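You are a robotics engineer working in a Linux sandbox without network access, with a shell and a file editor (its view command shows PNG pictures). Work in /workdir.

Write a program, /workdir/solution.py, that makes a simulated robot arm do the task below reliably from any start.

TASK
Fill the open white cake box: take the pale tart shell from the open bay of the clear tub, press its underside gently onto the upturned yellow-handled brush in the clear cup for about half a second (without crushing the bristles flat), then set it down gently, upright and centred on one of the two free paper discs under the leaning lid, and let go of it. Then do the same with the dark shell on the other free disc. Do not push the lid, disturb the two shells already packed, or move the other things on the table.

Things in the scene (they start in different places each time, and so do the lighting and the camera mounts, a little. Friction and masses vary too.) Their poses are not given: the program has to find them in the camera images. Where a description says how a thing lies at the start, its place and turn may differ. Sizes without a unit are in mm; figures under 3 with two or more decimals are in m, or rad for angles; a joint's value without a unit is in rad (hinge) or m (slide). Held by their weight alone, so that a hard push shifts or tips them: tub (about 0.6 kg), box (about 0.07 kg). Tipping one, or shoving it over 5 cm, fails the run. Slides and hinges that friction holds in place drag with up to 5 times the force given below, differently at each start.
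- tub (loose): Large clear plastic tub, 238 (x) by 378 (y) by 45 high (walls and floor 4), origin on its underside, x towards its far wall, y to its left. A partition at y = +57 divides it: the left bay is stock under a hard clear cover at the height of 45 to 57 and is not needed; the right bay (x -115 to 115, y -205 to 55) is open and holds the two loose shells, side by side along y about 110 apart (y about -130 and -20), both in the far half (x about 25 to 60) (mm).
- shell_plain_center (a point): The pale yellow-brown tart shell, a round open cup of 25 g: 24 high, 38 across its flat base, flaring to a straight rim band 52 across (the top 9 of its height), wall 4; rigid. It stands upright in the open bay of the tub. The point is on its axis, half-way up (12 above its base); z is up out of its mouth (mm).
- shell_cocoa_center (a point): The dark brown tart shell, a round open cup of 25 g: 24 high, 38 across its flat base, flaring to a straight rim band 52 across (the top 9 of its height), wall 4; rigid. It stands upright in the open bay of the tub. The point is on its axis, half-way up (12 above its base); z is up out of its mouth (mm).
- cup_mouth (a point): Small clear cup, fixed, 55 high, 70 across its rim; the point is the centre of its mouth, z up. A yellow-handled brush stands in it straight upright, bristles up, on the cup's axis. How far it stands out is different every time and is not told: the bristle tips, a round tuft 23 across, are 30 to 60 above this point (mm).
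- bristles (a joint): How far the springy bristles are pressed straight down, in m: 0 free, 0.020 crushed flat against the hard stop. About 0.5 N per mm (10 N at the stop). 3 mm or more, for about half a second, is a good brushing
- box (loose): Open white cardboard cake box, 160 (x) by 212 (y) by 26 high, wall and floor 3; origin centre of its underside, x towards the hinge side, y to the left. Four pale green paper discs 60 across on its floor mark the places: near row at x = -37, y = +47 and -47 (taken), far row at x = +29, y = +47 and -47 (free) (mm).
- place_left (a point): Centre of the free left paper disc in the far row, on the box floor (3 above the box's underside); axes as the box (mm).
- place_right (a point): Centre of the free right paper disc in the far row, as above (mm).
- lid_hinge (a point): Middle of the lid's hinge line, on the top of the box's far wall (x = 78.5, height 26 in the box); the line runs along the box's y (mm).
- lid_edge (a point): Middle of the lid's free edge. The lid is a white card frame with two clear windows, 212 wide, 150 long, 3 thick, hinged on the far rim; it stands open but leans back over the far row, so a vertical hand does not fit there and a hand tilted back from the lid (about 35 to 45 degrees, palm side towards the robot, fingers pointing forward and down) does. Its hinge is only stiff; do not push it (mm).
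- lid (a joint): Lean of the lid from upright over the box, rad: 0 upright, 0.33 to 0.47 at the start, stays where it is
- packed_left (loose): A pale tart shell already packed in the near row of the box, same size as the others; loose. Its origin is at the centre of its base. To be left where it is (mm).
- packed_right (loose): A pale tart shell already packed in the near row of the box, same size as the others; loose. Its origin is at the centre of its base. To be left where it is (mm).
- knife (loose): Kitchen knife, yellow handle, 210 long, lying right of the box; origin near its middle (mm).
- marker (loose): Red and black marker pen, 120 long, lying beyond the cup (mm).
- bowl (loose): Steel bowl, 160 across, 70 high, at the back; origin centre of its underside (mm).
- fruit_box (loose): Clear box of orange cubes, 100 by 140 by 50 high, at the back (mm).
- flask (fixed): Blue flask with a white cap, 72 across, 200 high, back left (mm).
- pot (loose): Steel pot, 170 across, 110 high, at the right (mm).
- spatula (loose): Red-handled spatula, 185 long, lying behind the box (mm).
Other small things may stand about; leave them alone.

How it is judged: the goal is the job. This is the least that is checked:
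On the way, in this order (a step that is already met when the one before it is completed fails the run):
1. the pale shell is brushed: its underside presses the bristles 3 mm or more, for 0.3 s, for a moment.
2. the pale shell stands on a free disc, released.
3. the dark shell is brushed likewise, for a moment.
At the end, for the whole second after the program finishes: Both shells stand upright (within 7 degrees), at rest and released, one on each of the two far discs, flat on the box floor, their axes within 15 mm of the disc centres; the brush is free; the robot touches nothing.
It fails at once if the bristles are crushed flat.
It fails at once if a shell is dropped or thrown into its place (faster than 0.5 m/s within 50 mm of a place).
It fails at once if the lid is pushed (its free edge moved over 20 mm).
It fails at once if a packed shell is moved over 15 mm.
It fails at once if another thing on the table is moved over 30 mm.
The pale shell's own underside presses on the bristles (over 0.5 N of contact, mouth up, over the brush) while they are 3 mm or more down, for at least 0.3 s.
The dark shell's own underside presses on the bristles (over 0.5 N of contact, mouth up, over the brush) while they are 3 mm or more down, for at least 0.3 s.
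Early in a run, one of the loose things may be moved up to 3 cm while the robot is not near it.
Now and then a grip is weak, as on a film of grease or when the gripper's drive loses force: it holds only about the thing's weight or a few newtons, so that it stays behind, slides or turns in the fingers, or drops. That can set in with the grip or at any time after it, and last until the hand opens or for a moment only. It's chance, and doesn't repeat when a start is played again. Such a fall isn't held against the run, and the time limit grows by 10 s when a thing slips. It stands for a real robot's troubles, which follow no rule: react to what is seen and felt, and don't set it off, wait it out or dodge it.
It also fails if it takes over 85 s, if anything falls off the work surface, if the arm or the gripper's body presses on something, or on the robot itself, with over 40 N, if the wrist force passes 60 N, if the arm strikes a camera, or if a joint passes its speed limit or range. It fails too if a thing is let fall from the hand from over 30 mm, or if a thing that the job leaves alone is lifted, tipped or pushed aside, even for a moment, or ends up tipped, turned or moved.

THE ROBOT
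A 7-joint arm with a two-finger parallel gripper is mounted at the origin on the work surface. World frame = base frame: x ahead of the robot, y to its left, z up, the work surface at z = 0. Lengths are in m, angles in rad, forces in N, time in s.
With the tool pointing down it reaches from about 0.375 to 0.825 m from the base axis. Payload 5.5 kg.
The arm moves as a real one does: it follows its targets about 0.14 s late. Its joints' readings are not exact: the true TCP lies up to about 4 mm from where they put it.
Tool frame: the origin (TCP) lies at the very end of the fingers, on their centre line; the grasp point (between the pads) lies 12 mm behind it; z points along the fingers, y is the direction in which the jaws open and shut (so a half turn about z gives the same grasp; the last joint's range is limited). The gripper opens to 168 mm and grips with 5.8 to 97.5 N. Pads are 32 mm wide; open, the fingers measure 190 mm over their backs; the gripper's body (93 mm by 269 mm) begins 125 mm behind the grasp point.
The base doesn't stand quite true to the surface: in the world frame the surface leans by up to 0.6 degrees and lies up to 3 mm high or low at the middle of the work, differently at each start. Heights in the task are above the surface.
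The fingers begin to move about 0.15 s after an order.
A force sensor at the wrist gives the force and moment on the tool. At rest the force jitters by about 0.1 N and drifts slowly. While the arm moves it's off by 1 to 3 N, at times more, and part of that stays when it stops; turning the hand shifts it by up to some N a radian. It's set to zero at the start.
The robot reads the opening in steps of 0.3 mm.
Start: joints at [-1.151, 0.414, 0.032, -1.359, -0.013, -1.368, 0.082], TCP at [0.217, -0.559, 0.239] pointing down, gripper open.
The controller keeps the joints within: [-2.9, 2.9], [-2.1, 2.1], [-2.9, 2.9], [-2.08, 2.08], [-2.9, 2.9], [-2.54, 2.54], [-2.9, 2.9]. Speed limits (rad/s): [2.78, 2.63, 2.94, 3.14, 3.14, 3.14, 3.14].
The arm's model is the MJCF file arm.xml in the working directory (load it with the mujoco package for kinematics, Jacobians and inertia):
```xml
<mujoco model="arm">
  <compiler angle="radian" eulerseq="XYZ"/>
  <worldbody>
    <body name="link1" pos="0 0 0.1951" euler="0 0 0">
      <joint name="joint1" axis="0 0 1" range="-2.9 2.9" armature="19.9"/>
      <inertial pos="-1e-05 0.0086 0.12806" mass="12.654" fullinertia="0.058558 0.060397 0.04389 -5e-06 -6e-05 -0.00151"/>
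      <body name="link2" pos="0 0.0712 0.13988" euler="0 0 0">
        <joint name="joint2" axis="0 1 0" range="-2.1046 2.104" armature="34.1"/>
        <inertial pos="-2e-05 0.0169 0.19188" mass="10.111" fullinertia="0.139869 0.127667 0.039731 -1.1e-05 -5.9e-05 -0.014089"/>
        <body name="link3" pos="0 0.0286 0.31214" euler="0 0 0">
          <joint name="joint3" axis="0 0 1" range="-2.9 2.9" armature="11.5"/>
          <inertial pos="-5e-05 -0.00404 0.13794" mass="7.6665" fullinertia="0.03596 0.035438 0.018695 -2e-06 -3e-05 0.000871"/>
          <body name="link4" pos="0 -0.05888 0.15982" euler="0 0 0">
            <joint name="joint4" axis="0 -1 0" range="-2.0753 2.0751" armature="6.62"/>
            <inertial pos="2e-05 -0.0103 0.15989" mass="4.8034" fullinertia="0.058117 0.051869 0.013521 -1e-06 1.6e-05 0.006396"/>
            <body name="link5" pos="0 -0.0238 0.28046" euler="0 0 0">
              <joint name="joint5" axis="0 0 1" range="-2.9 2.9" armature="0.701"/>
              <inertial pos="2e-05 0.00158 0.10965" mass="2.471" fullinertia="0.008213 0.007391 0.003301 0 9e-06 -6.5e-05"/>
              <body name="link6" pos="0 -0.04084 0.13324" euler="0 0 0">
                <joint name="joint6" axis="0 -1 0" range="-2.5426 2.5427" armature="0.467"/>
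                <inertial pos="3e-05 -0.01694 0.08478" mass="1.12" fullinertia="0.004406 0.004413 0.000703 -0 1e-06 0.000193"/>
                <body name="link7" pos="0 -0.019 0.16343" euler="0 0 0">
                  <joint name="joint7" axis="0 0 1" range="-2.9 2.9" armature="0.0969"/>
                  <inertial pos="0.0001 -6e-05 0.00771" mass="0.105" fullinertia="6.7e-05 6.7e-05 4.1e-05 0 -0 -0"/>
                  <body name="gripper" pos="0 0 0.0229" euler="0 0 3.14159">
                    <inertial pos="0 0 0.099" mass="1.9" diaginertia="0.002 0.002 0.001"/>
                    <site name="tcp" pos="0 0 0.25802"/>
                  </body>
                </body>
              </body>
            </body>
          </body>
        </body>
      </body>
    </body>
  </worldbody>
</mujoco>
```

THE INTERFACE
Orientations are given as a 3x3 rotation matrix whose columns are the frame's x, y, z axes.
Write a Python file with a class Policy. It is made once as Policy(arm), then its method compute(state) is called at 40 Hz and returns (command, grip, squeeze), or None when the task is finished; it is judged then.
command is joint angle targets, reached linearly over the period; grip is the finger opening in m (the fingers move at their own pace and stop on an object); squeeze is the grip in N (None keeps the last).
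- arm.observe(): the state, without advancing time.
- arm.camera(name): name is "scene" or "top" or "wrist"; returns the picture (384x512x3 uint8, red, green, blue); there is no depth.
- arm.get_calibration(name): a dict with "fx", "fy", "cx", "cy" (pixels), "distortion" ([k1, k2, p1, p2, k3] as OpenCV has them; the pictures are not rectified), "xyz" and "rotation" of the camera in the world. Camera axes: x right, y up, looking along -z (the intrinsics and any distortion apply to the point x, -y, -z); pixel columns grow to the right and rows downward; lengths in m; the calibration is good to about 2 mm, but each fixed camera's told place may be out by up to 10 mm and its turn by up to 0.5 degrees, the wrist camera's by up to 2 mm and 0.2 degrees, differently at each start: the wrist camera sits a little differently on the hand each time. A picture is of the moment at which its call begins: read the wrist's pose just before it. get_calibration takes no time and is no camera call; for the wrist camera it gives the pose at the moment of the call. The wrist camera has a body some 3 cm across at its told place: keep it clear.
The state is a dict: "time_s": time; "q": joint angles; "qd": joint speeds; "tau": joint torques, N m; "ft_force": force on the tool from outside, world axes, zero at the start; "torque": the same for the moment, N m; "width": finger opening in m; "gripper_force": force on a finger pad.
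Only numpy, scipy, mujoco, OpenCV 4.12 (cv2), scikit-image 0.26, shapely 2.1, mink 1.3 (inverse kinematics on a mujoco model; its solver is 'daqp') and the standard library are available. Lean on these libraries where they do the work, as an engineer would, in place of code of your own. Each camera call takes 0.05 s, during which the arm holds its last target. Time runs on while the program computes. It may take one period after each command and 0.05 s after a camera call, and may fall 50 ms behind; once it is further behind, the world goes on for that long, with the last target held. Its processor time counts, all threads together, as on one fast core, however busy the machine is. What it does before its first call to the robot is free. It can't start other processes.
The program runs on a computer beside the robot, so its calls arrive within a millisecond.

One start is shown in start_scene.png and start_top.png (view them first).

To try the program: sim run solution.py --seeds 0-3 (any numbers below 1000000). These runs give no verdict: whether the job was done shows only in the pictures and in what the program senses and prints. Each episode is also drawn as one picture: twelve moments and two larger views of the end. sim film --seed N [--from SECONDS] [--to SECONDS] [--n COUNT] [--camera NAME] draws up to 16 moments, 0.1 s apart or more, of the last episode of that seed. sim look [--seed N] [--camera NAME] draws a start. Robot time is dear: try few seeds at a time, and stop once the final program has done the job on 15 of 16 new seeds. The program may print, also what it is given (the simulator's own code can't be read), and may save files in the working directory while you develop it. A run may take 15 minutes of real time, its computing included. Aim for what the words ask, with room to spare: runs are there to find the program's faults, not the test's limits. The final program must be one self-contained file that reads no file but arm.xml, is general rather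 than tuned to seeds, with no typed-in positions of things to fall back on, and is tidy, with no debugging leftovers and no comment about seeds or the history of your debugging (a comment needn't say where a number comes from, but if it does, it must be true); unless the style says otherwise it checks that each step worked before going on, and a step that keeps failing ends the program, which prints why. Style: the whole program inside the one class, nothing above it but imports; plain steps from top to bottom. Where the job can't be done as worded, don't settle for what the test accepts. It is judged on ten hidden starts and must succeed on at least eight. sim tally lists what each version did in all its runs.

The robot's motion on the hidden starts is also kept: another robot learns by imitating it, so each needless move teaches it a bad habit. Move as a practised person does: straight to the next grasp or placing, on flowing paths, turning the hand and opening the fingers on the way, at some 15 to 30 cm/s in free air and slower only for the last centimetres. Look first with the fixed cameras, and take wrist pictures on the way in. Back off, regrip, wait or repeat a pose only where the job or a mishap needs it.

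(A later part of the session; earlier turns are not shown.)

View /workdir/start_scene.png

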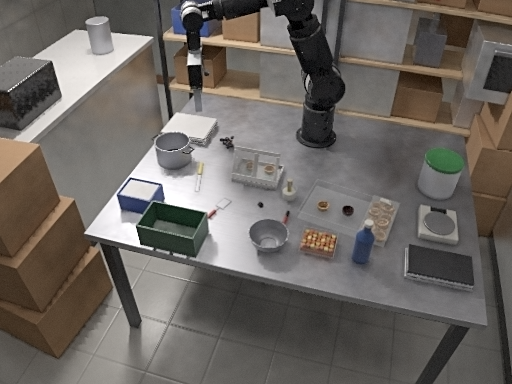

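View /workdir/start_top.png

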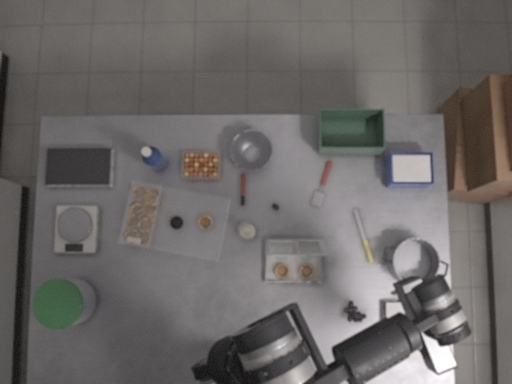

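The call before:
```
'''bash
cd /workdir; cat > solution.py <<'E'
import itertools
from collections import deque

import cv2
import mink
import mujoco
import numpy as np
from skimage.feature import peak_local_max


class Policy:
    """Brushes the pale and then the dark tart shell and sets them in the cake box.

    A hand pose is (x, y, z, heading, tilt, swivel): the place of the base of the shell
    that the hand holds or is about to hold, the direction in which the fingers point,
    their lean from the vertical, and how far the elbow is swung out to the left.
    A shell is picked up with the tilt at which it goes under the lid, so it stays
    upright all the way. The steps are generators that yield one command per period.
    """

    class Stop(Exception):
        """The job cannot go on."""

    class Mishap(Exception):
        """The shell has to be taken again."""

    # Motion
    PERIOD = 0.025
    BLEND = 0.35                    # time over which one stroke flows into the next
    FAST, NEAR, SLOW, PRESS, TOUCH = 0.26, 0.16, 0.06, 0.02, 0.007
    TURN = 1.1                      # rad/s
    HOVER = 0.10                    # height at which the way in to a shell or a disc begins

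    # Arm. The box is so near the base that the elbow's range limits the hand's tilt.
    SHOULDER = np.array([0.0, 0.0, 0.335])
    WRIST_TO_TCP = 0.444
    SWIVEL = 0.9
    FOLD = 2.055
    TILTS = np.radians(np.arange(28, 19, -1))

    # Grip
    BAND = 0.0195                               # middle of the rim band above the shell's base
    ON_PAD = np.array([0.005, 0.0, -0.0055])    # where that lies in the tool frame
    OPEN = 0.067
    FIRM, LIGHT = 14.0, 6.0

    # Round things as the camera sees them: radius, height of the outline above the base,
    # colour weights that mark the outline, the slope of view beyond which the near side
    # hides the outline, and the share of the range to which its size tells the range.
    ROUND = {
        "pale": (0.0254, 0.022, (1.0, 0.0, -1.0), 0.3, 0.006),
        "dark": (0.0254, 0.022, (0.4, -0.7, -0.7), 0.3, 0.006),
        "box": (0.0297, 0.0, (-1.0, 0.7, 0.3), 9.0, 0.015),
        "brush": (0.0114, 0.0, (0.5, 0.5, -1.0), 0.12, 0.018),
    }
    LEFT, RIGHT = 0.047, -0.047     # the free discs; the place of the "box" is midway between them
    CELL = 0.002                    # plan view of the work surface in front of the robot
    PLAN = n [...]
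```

```text
0 T23.8 [28, 83, 28, 30] v 2.20 j7 t17.2 err 6.9mm 1.5deg low 0.0 q4 -2.042 q6 -0.82 q7 -2.32 clr -1@13.0 cpu 0.29 0.048 0.50/0/0:71 0.50/0/0:27 0.75/-80/100:8 0.75/-80/100:0 0.50/0/0:30 0.75/-80/100:1 
0 T23.3 [28, 83, 22, 30] v 1.96 j7 t16.9 err 7.0mm 1.6deg low 0.0 q4 -2.029 q6 -0.84 q7 -2.32 clr -2@12.7 cpu 0.24 0.036 0.50/0/0:71 0.50/0/0:27 0.75/-80/100:6 0.75/-80/100:2 0.50/0/0:30 0.75/-80/100:1 
1 T22.9 [28, 69, 28, 41] v 1.17 j1 t16.8 err 6.7mm 1.1deg low 0.0 q4 -2.012 q6 -1.07 q7 -2.09 clr 8@16.0 cpu 0.20 0.042 0.50/0/0:70 0.50/0/0:29 0.50/-80/0:22 0.75/-80/100:12 0.50/0/0:20 0.75/-80/100:13 
1 T23.1 [28, 69, 26, 21] v 2.15 j7 t16.9 err 6.6mm 1.1deg low 0.0 q4 -2.040 q6 -0.83 q7 -2.09 clr 0@20.2 cpu 0.21 0.023 0.50/0/0:70 0.50/0/0:29 0.75/-80/100:8 0.75/-80/100:5 0.50/0/0:21 0.75/-80/100:5 
2 T23.2 [28, 22, 28, 36] v 1.56 j7 t5.7 err 7.0mm 1.1deg low 0.0 q4 -1.965 q6 -0.79 q7 -2.06 clr 9@21.1 cpu 0.19 0.016 0.50/0/0:77 0.50/0/0:33 0.50/0/0:22 0.25/-40/0:21 0.50/0/0:27 0.50/0/0:25 
2 T23.0 [28, 22, 28, 36] v 1.64 j7 t20.0 err 7.0mm 1.5deg low 0.0 q4 -1.965 q6 -0.79 q7 -2.06 clr 9@20.8 cpu 0.20 0.016 0.50/0/0:77 0.50/0/0:33 0.50/0/0:23 0.25/-40/0:19 0.50/0/0:27 0.50/0/0:24 
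3 T23.8 [28, 68, 28, 73] v 1.19 j1 t1.0 err 6.7mm 0.9deg low 0.0 q4 -1.967 q6 -1.10 q7 -2.20 clr -2@13.4 cpu 0.26 0.051 0.50/0/0:64 0.50/0/0:26 0.75/-80/100:5 0.75/-80/100:3 0.50/0/0:30 0.75/-80/60:18 
3 T23.4 [28, 68, 28, 73] v 1.19 j1 t1.0 err 6.7mm 1.0deg low 0.0 q4 -1.997 q6 -1.10 q7 -2.20 clr -2@20.2 cpu 0.24 0.044 0.50/0/0:64 0.50/0/0:25 0.75/-80/100:9 0.75/-80/100:9 0.50/0/0:30 0.75/-80/100:3 
4 T22.7 [28, 13, 28, 36] v 2.12 j7 t5.5 err 6.9mm 0.7deg low 0.0 q4 -1.973 q6 -0.78 q7 -2.17 clr 8@15.7 cpu 0.23 0.035 0.50/0/0:71 0.50/0/0:32 0.50/-40/0:25 0.25/-80/0:21 0.50/0/0:28 0.50/0/0:23 
4 T22.5 [28, 13, 28, 36] v 2.12 j7 t5.5 err 6.9mm 1.0deg low 0.0 q4 -1.973 q6 -0.78 q7 -2.17 clr 8@15.6 cpu 0.20 0.039 0.50/0/0:71 0.50/0/0:32 0.50/0/0:18 0.25/-80/60:18 0.50/0/0:28 0.50/0/0:24 
5 T24.2 [28, 68, 28, 104] v 1.15 j1 t1.1 err 6.7mm 1.5deg low 0.0 q4 -1.958 q6 -1.07 q7 -2.54 clr 9@22.0 cpu 0.22 0.040 0.50/0/0:76 0.50/0/0:29 0.50/-80/0:25 0.25/-80/30:19 0.50/0/0:31 0.50/-40/0:23 
5 T23.9 [28, 68, 28, 104] v 1.37 j7 t20.7 err 6.6mm 1.6deg low 0.0 q4 -1.985 q6 -1.00 q7 -2.54 clr 9@21.7 cpu 0.22 0.049 0.50/0/0:76 0.50/0/0:29 0.50/-40/0:20 0.50/-80/0:18 0.50/0/0:31 0.50/-40/0:25 
6 T21.5 [28, 41, 23, 81] v 1.24 j1 t0.9 err 6.5mm 1.2deg low 0.0 q4 -2.040 q6 -1.04 q7 -2.39 clr -2@18.7 cpu 0.30 0.072 0.50/0/0:32 0.50/0/30:35 0.75/-80/100:3 0.75/-80/100:5 0.50/0/0:27 0.75/-80/100:2 
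6 T22.9 [26, 36, 28, 86] v 2.80 j2 t18.8 err 57.4mm 12.8deg low 12.8 q4 -2.055 q6 -1.08 q7 -2.55 clr -2@19.5 cpu 0.31 0.054 0.50/0/0:24 0.50/0/30:35 0.75/-80/100:0 0.75/-80/100:3 0.50/0/0:26 0.75/-80/100:2 Stopped at 22.9 s: no floor was felt under the shell.

7 T22.0 [28, 60, 28, 72] v 2.14 j7 t5.2 err 6.6mm 1.1deg low 0.0 q4 -1.979 q6 -1.11 q7 -2.50 clr 9@19.8 cpu 0.31 0.052 0.50/0/0:76 0.50/0/0:21 0.75/-80/100:16 0.25/-40/0:18 0.50/0/0:23 0.50/-80/0:25 
7 T21.8 [28, 60, 28, 72] v 2.14 j7 t5.2 err 6.6mm 1.1deg low 0.0 q4 -1.979 q6 -1.05 q7 -2.50 clr 9@9.3 cpu 0.29 0.026 0.50/0/0:76 0.50/0/0:21 0.50/-80/0:20 0.25/-40/0:25 0.50/0/0:23 0.50/-80/0:27 
8 T23.1 [28, 11, 28, 39] v 2.34 j7 t5.5 err 7.0mm 1.2deg low 0.0 q4 -1.947 q6 -0.78 q7 -2.16 clr 9@10.0 cpu 0.32 0.080 0.50/0/0:74 0.50/0/0:30 0.50/0/0:25 0.75/-80/100:12 0.50/0/0:33 0.50/0/0:26 
8 T22.8 [28, 11, 28, 39] v 2.34 j7 t5.5 err 7.0mm 1.6deg low 0.0 q4 -1.947 q6 -0.78 q7 -2.16 clr 9@20.6 cpu 0.29 0.078 0.50/0/0:74 0.50/0/0:30 0.50/0/0:26 0.75/-80/100:16 0.50/0/0:33 0.50/0/0:24 
9 T23.4 [28, 60, 28, 78] v 1.30 j1 t1.0 err 6.6mm 1.4deg low 0.0 q4 -1.969 q6 -1.08 q7 -2.30 clr 9@21.2 cpu 0.30 0.056 0.50/0/0:71 0.50/0/0:29 0.50/-40/0:25 0.75/-80/100:17 0.50/0/0:32 0.50/-40/0:23 
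9 T23.1 [28, 60, 28, 78] v 1.52 j7 t20.1 err 6.6mm 1.6deg low 0.0 q4 -1.969 q6 -1.02 q7 -2.30 clr 9@20.9 cpu 0.21 0.038 0.50/0/0:71 0.50/0/0:29 0.50/-40/0:26 0.25/-80/30:25 0.50/0/0:32 0.50/-40/0:22 
10 T24.1 [28, 74, 28, 84] v 1.27 j1 t1.1 err 6.8mm 1.0deg low 0.0 q4 -1.954 q6 -1.09 q7 -2.60 clr 7@9.3 cpu 0.20 0.050 0.50/0/0:83 0.50/0/0:33 0.75/-80/100:5 0.75/-80/100:17 0.50/0/0:28 0.75/-80/100:12 
10 T23.9 [28, 74, 28, 84] v 1.27 j1 t1.1 err 6.8mm 1.0deg low 0.0 q4 -1.954 q6 -1.09 q7 -2.60 clr 6@9.3 cpu 0.20 0.031 0.50/0/0:83 0.50/0/0:33 0.75/-80/100:8 0.25/-80/0:23 0.50/0/0:28 0.75/-80/100:14 
11 T22.7 [28, 114, 26, 69] v 2.47 j7 t16.5 err 6.8mm 1.5deg low 0.0 q4 -2.045 q6 -0.87 q7 -2.80 clr -1@9.9 cpu 0.24 0.028 0.50/0/0:91 0.50/0/0:29 0.75/-80/100:3 0.50/0/0:21 0.50/0/0:27 0.75/-80/100:3 
11 T22.9 [24, 79, 23, 74] v 2.64 j7 t16.6 err 6.9mm 1.2deg low 0.0 q4 -2.036 q6 -0.80 q7 -2.51 clr -0@20.1 cpu 0.20 0.028 0.50/0/0:79 0.50/0/0:30 0.75/-80/100:1 0.75/-40/0:20 0.50/0/0:28 0.75/-80/100:3 
12 T22.5 [28, 19, 28, 102] v 1.73 j7 t19.3 err 6.7mm 1.6deg low 0.0 q4 -1.940 q6 -0.81 q7 -2.63 clr 9@20.3 cpu 0.22 0.031 0.50/0/0:82 0.50/0/0:31 0.25/-40/0:22 0.25/-80/30:18 0.50/0/0:24 0.50/-40/0:22 
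12 T22.7 [28, 19, 28, 102] v 1.89 j7 t19.7 err 6.7mm 1.6deg low 0.0 q4 -1.994 q6 -0.81 q7 -2.63 clr 9@20.5 cpu 0.23 0.029 0.50/0/0:82 0.50/0/0:31 0.75/-80/100:12 0.25/-80/30:21 0.50/0/0:24 0.25/-40/0:20 
13 T24.0 [28, 17, 28, 100] v 1.79 j7 t5.7 err 6.9mm 1.2deg low 0.0 q4 -1.935 q6 -0.78 q7 -2.44 clr -2@13.2 cpu 0.22 0.051 0.50/0/0:67 0.50/0/0:31 0.75/-80/100:11 0.75/-80/100:0 0.50/0/0:26 0.50/-80/0:19 
13 T23.6 [28, 17, 28, 100] v 1.79 j7 t5.7 err 6.9mm 1.3deg low 0.0 q4 -1.935 q6 -0.78 q7 -2.44 clr -1@13.1 cpu 0.21 0.049 0.50/0/0:67 0.50/0/0:31 0.50/-80/0:18 0.75/-80/100:2 0.50/0/0:26 0.50/-80/0:25 
14 T23.7 [28, 66, 28, 36] v 2.12 j7 t5.6 err 7.0mm 1.0deg low 0.0 q4 -1.979 q6 -0.89 q7 -2.40 clr -1@20.8 cpu 0.19 0.037 0.50/0/0:89 0.50/0/0:28 0.75/-80/100:3 0.75/-80/100:14 0.50/0/0:23 0.75/-80/100:3 
14 T23.5 [28, 66, 28, 36] v 2.12 j7 t5.6 err 7.1mm 1.0deg low 0.0 q4 -2.050 q6 -0.89 q7 -2.40 clr 2@13.2 cpu 0.20 0.035 0.50/0/0:89 0.50/0/0:28 0.75/-80/100:7 0.75/-80/100:1 0.50/0/0:23 0.75/-80/100:5 
15 T22.7 [28, 59, 28, 100] v 1.39 j4 t19.2 err 6.9mm 1.3deg low 0.0 q4 -1.971 q6 -1.05 q7 -2.65 clr 9@20.5 cpu 0.20 0.016 0.50/0/0:72 0.50/0/0:27 0.25/-80/0:21 0.25/-40/0:25 0.50/0/0:31 0.50/-80/0:27 
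15 T22.4 [28, 59, 28, 100] v 1.70 j7 t19.3 err 6.8mm 1.5deg low 0.0 q4 -1.971 q6 -0.98 q7 -2.65 clr 9@20.2 cpu 0.20 0.017 0.50/0/0:72 0.50/0/0:27 0.25/-80/0:24 0.50/-40/0:24 0.50/0/0:31 0.50/-80/0:20 
16 T22.1 [28, 45, 28, 77] v 1.60 j7 t19.0 err 6.5mm 1.6deg low 0.0 q4 -1.960 q6 -0.86 q7 -2.39 clr 9@19.9 cpu 0.31 0.031 0.50/0/0:89 0.50/0/0:26 0.75/-80/100:15 0.50/0/0:24 0.50/0/0:30 0.25/-80/0:25 
16 T22.2 [28, 45, 28, 77] v 1.62 j7 t19.0 err 6.6mm 1.5deg low 0.0 q4 -1.991 q6 -0.78 q7 -2.39 clr 6@8.5 cpu 0.20 0.022 0.50/0/0:89 0.50/0/0:27 0.75/-80/100:7 0.50/0/0:27 0.50/0/0:30 0.75/-80/100:15 
17 T21.3 [28, 30, 28, 15] v 2.15 j7 t15.2 err 6.9mm 1.3deg low 0.0 q4 -1.994 q6 -0.81 q7 -2.18 clr 9@19.1 cpu 0.23 0.055 0.50/0/0:49 0.50/0/0:25 0.50/0/0:18 0.75/-80/100:15 0.50/0/0:31 0.50/0/0:23 
17 T21.1 [28, 30, 28, 15] v 2.15 j7 t15.0 err 6.9mm 1.6deg low 0.0 q4 -1.994 q6 -0.81 q7 -2.18 clr 8@11.3 cpu 0.25 0.039 0.50/0/0:49 0.50/0/0:25 0.50/0/0:18 0.75/-80/100:7 0.50/0/0:31 0.50/0/0:20 
18 T24.2 [28, 19, 28, 19] v 1.50 j1 t21.2 err 6.8mm 0.3deg low 0.0 q4 -1.971 q6 -0.77 q7 -1.76 clr 9@22.0 cpu 0.27 0.043 0.50/0/0:84 0.50/0/0:29 0.75/-80/100:11 0.25/-80/0:27 0.50/0/0:29 0.50/-80/0:19 
18 T24.1 [28, 19, 28, 19] v 1.41 j1 t21.1 err 6.8mm 0.5deg low 0.0 q4 -1.992 q6 -0.77 q7 -1.73 clr 7@9.3 cpu 0.24 0.043 0.50/0/0:84 0.50/0/0:29 0.75/-80/100:7 0.25/-80/30:27 0.50/0/0:29 0.50/-80/0:22 
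19 T21.4 [28, 13, 28, 66] v 2.18 j7 t5.3 err 6.8mm 1.3deg low 0.0 q4 -1.963 q6 -0.81 q7 -2.32 clr 9@19.2 cpu 0.27 0.043 0.50/0/0:59 0.50/0/0:28 0.25/-40/0:21 0.75/-80/100:16 0.50/0/0:23 0.50/-40/0:20 
19 T21.1 [28, 13, 28, 66] v 2.18 j7 t5.3 err 6.8mm 1.3deg low 0.0 q4 -1.997 q6 -0.81 q7 -2.32 clr 9@18.9 cpu 0.21 0.026 0.50/0/0:47 0.50/0/0:25 0.75/-80/100:11 0.50/-80/30:18 0.50/0/0:23 0.25/-40/0:17 
20 T21.4 [28, 15, 28, 23] v 2.60 j7 t5.4 err 6.8mm 1.6deg low 0.0 q4 -1.982 q6 -0.80 q7 -2.06 clr 9@19.2 cpu 0.25 0.042 0.50/0/0:51 0.50/0/0:26 0.50/0/0:24 0.50/-80/30:18 0.50/0/0:28 0.50/0/0:22 
20 T21.3 [28, 15, 28, 23] v 2.60 j7 t5.4 err 6.8mm 1.6deg low 0.0 q4 -1.976 q6 -0.80 q7 -2.06 clr 9@9.3 cpu 0.26 0.034 0.50/0/0:49 0.50/0/0:26 0.50/0/0:24 0.75/-80/100:14 0.50/0/0:28 0.50/0/0:18 
21 T24.0 [28, 26, 28, 106] v 1.37 j3 t20.5 err 6.6mm 1.3deg low 0.0 q4 -2.012 q6 -0.81 q7 -2.53 clr -1@10.2 cpu 0.21 0.045 0.50/0/0:59 0.50/0/0:32 0.75/-80/100:1 0.75/-80/100:6 0.50/0/0:29 0.75/-80/100:8 
21 T23.7 [28, 26, 24, 16] v 1.34 j1 t1.1 err 6.6mm 0.3deg low 0.0 q4 -2.034 q6 -0.81 q7 -1.94 clr -2@20.8 cpu 0.21 0.040 0.50/0/0:47 0.50/0/0:32 0.75/-80/100:0 0.75/-80/100:4 0.50/0/0:30 0.75/-80/100:1 
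22 T22.0 [28, 57, 28, 54] v 1.97 j7 t5.2 err 6.7mm 1.1deg low 0.0 q4 -1.974 q6 -0.99 q7 -2.40 clr 8@8.4 cpu 0.25 0.038 0.50/0/0:76 0.50/0/0:28 0.75/-80/100:8 0.25/-40/0:24 0.50/0/0:27 0.50/-80/0:27 
22 T21.9 [28, 57, 28, 54] v 2.25 j7 t5.2 err 6.7mm 1.3deg low 0.0 q4 -2.007 q6 -0.92 q7 -2.40 clr 6@8.6 cpu 0.24 0.046 0.50/0/0:76 0.50/0/0:28 0.75/-80/100:5 0.50/-40/0:20 0.50/0/0:27 0.75/-80/100:15 
23 T22.3 [28, 7, 28, 14] v 2.04 j7 t5.1 err 6.9mm 1.1deg low 0.0 q4 -2.032 q6 -0.79 q7 -1.96 clr -1@8.0 cpu 0.27 0.054 0.50/0/0:51 0.50/0/0:27 0.75/-80/100:4 0.75/-80/100:3 0.50/0/0:32 0.75/-80/100:4 
23 T22.9 [28, 7, 23, 14] v 2.80 j7 t5.1 err 6.9mm 1.6deg low 0.0 q4 -2.027 q6 -0.80 q7 -2.46 clr 0@12.3 cpu 0.26 0.059 0.50/0/0:38 0.50/0/0:27 0.75/-80/100:8 0.75/-80/100:4 0.50/0/0:32 0.25/-80/0:10 
24 T23.9 [28, 33, 27, 47] v 1.27 j1 t1.0 err 6.7mm 0.6deg low 0.0 q4 -2.037 q6 -1.00 q7 -2.05 clr -1@21.0 cpu 0.30 0.048 0.50/0/0:70 0.50/0/0:28 0.75/-80/100:3 0.75/-80/100:5 0.50/0/0:31 0.75/-80/100:3 
24 T23.8 [28, 33, 21, 27] v 1.27 j1 t1.0 err 6.6mm 0.6deg low 0.0 q4 -2.034 q6 -0.85 q7 -2.04 clr -2@20.9 cpu 0.22 0.033 0.50/0/0:59 0.50/0/0:28 0.75/-80/100:1 0.75/-80/100:0 0.50/0/0:31 0.75/-80/100:3 
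25 T24.3 [28, 89, 28, 66] v 1.48 j7 t17.3 err 7.0mm 0.8deg low 0.0 q4 -2.041 q6 -1.11 q7 -2.57 clr -2@10.4 cpu 0.22 0.049 0.50/0/0:89 0.50/0/0:33 0.75/-80/100:1 0.75/-80/100:7 0.50/0/0:31 0.75/-80/100:1 
25 T24.1 [28, 89, 20, 61] v 1.41 j7 t17.2 err 7.1mm 0.8deg low 0.0 q4 -2.029 q6 -1.04 q7 -2.57 clr -1@21.2 cpu 0.21 0.056 0.50/0/0:89 0.50/0/0:33 0.75/-80/100:2 0.75/-80/100:0 0.50/0/0:32 0.75/-80/100:0 
26 T22.5 [28, 14, 28, 79] v 1.79 j7 t5.6 err 6.9mm 1.1deg low 0.0 q4 -2.004 q6 -0.77 q7 -2.29 clr 6@12.8 cpu 0.28 0.070 0.50/0/0:54 0.50/0/0:32 0.75/-80/100:13 0.75/-80/100:6 0.50/0/0:25 0.50/-80/0:19 
26 T22.6 [28, 14, 28, 79] v 2.59 j7 t5.6 err 6.9mm 1.6deg low 0.0 q4 -2.033 q6 -0.77 q7 -2.29 clr -2@9.6 cpu 0.28 0.068 0.50/0/0:41 0.50/0/0:32 0.75/-80/100:4 0.75/-80/100:9 0.50/0/0:25 0.75/-80/100:11 
27 T22.7 [28, 71, 28, 30] v 1.39 j7 t2.2 err 6.8mm 0.8deg low 0.0 q4 -1.969 q6 -1.00 q7 -2.49 clr 5@8.4 cpu 0.29 0.047 0.50/0/0:78 0.50/0/0:29 0.75/-80/100:8 0.25/-80/0:29 0.50/0/0:29 0.50/-80/0:25 
27 T22.7 [28, 71, 28, 30] v 1.39 j7 t2.2 err 6.8mm 1.0deg low 0.0 q4 -2.008 q6 -0.95 q7 -2.49 clr 6@9.1 cpu 0.28 0.044 0.50/0/0:78 0.50/0/0:29 0.75/-80/100:7 0.25/-80/30:29 0.50/0/0:29 0.75/-80/100:16
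```

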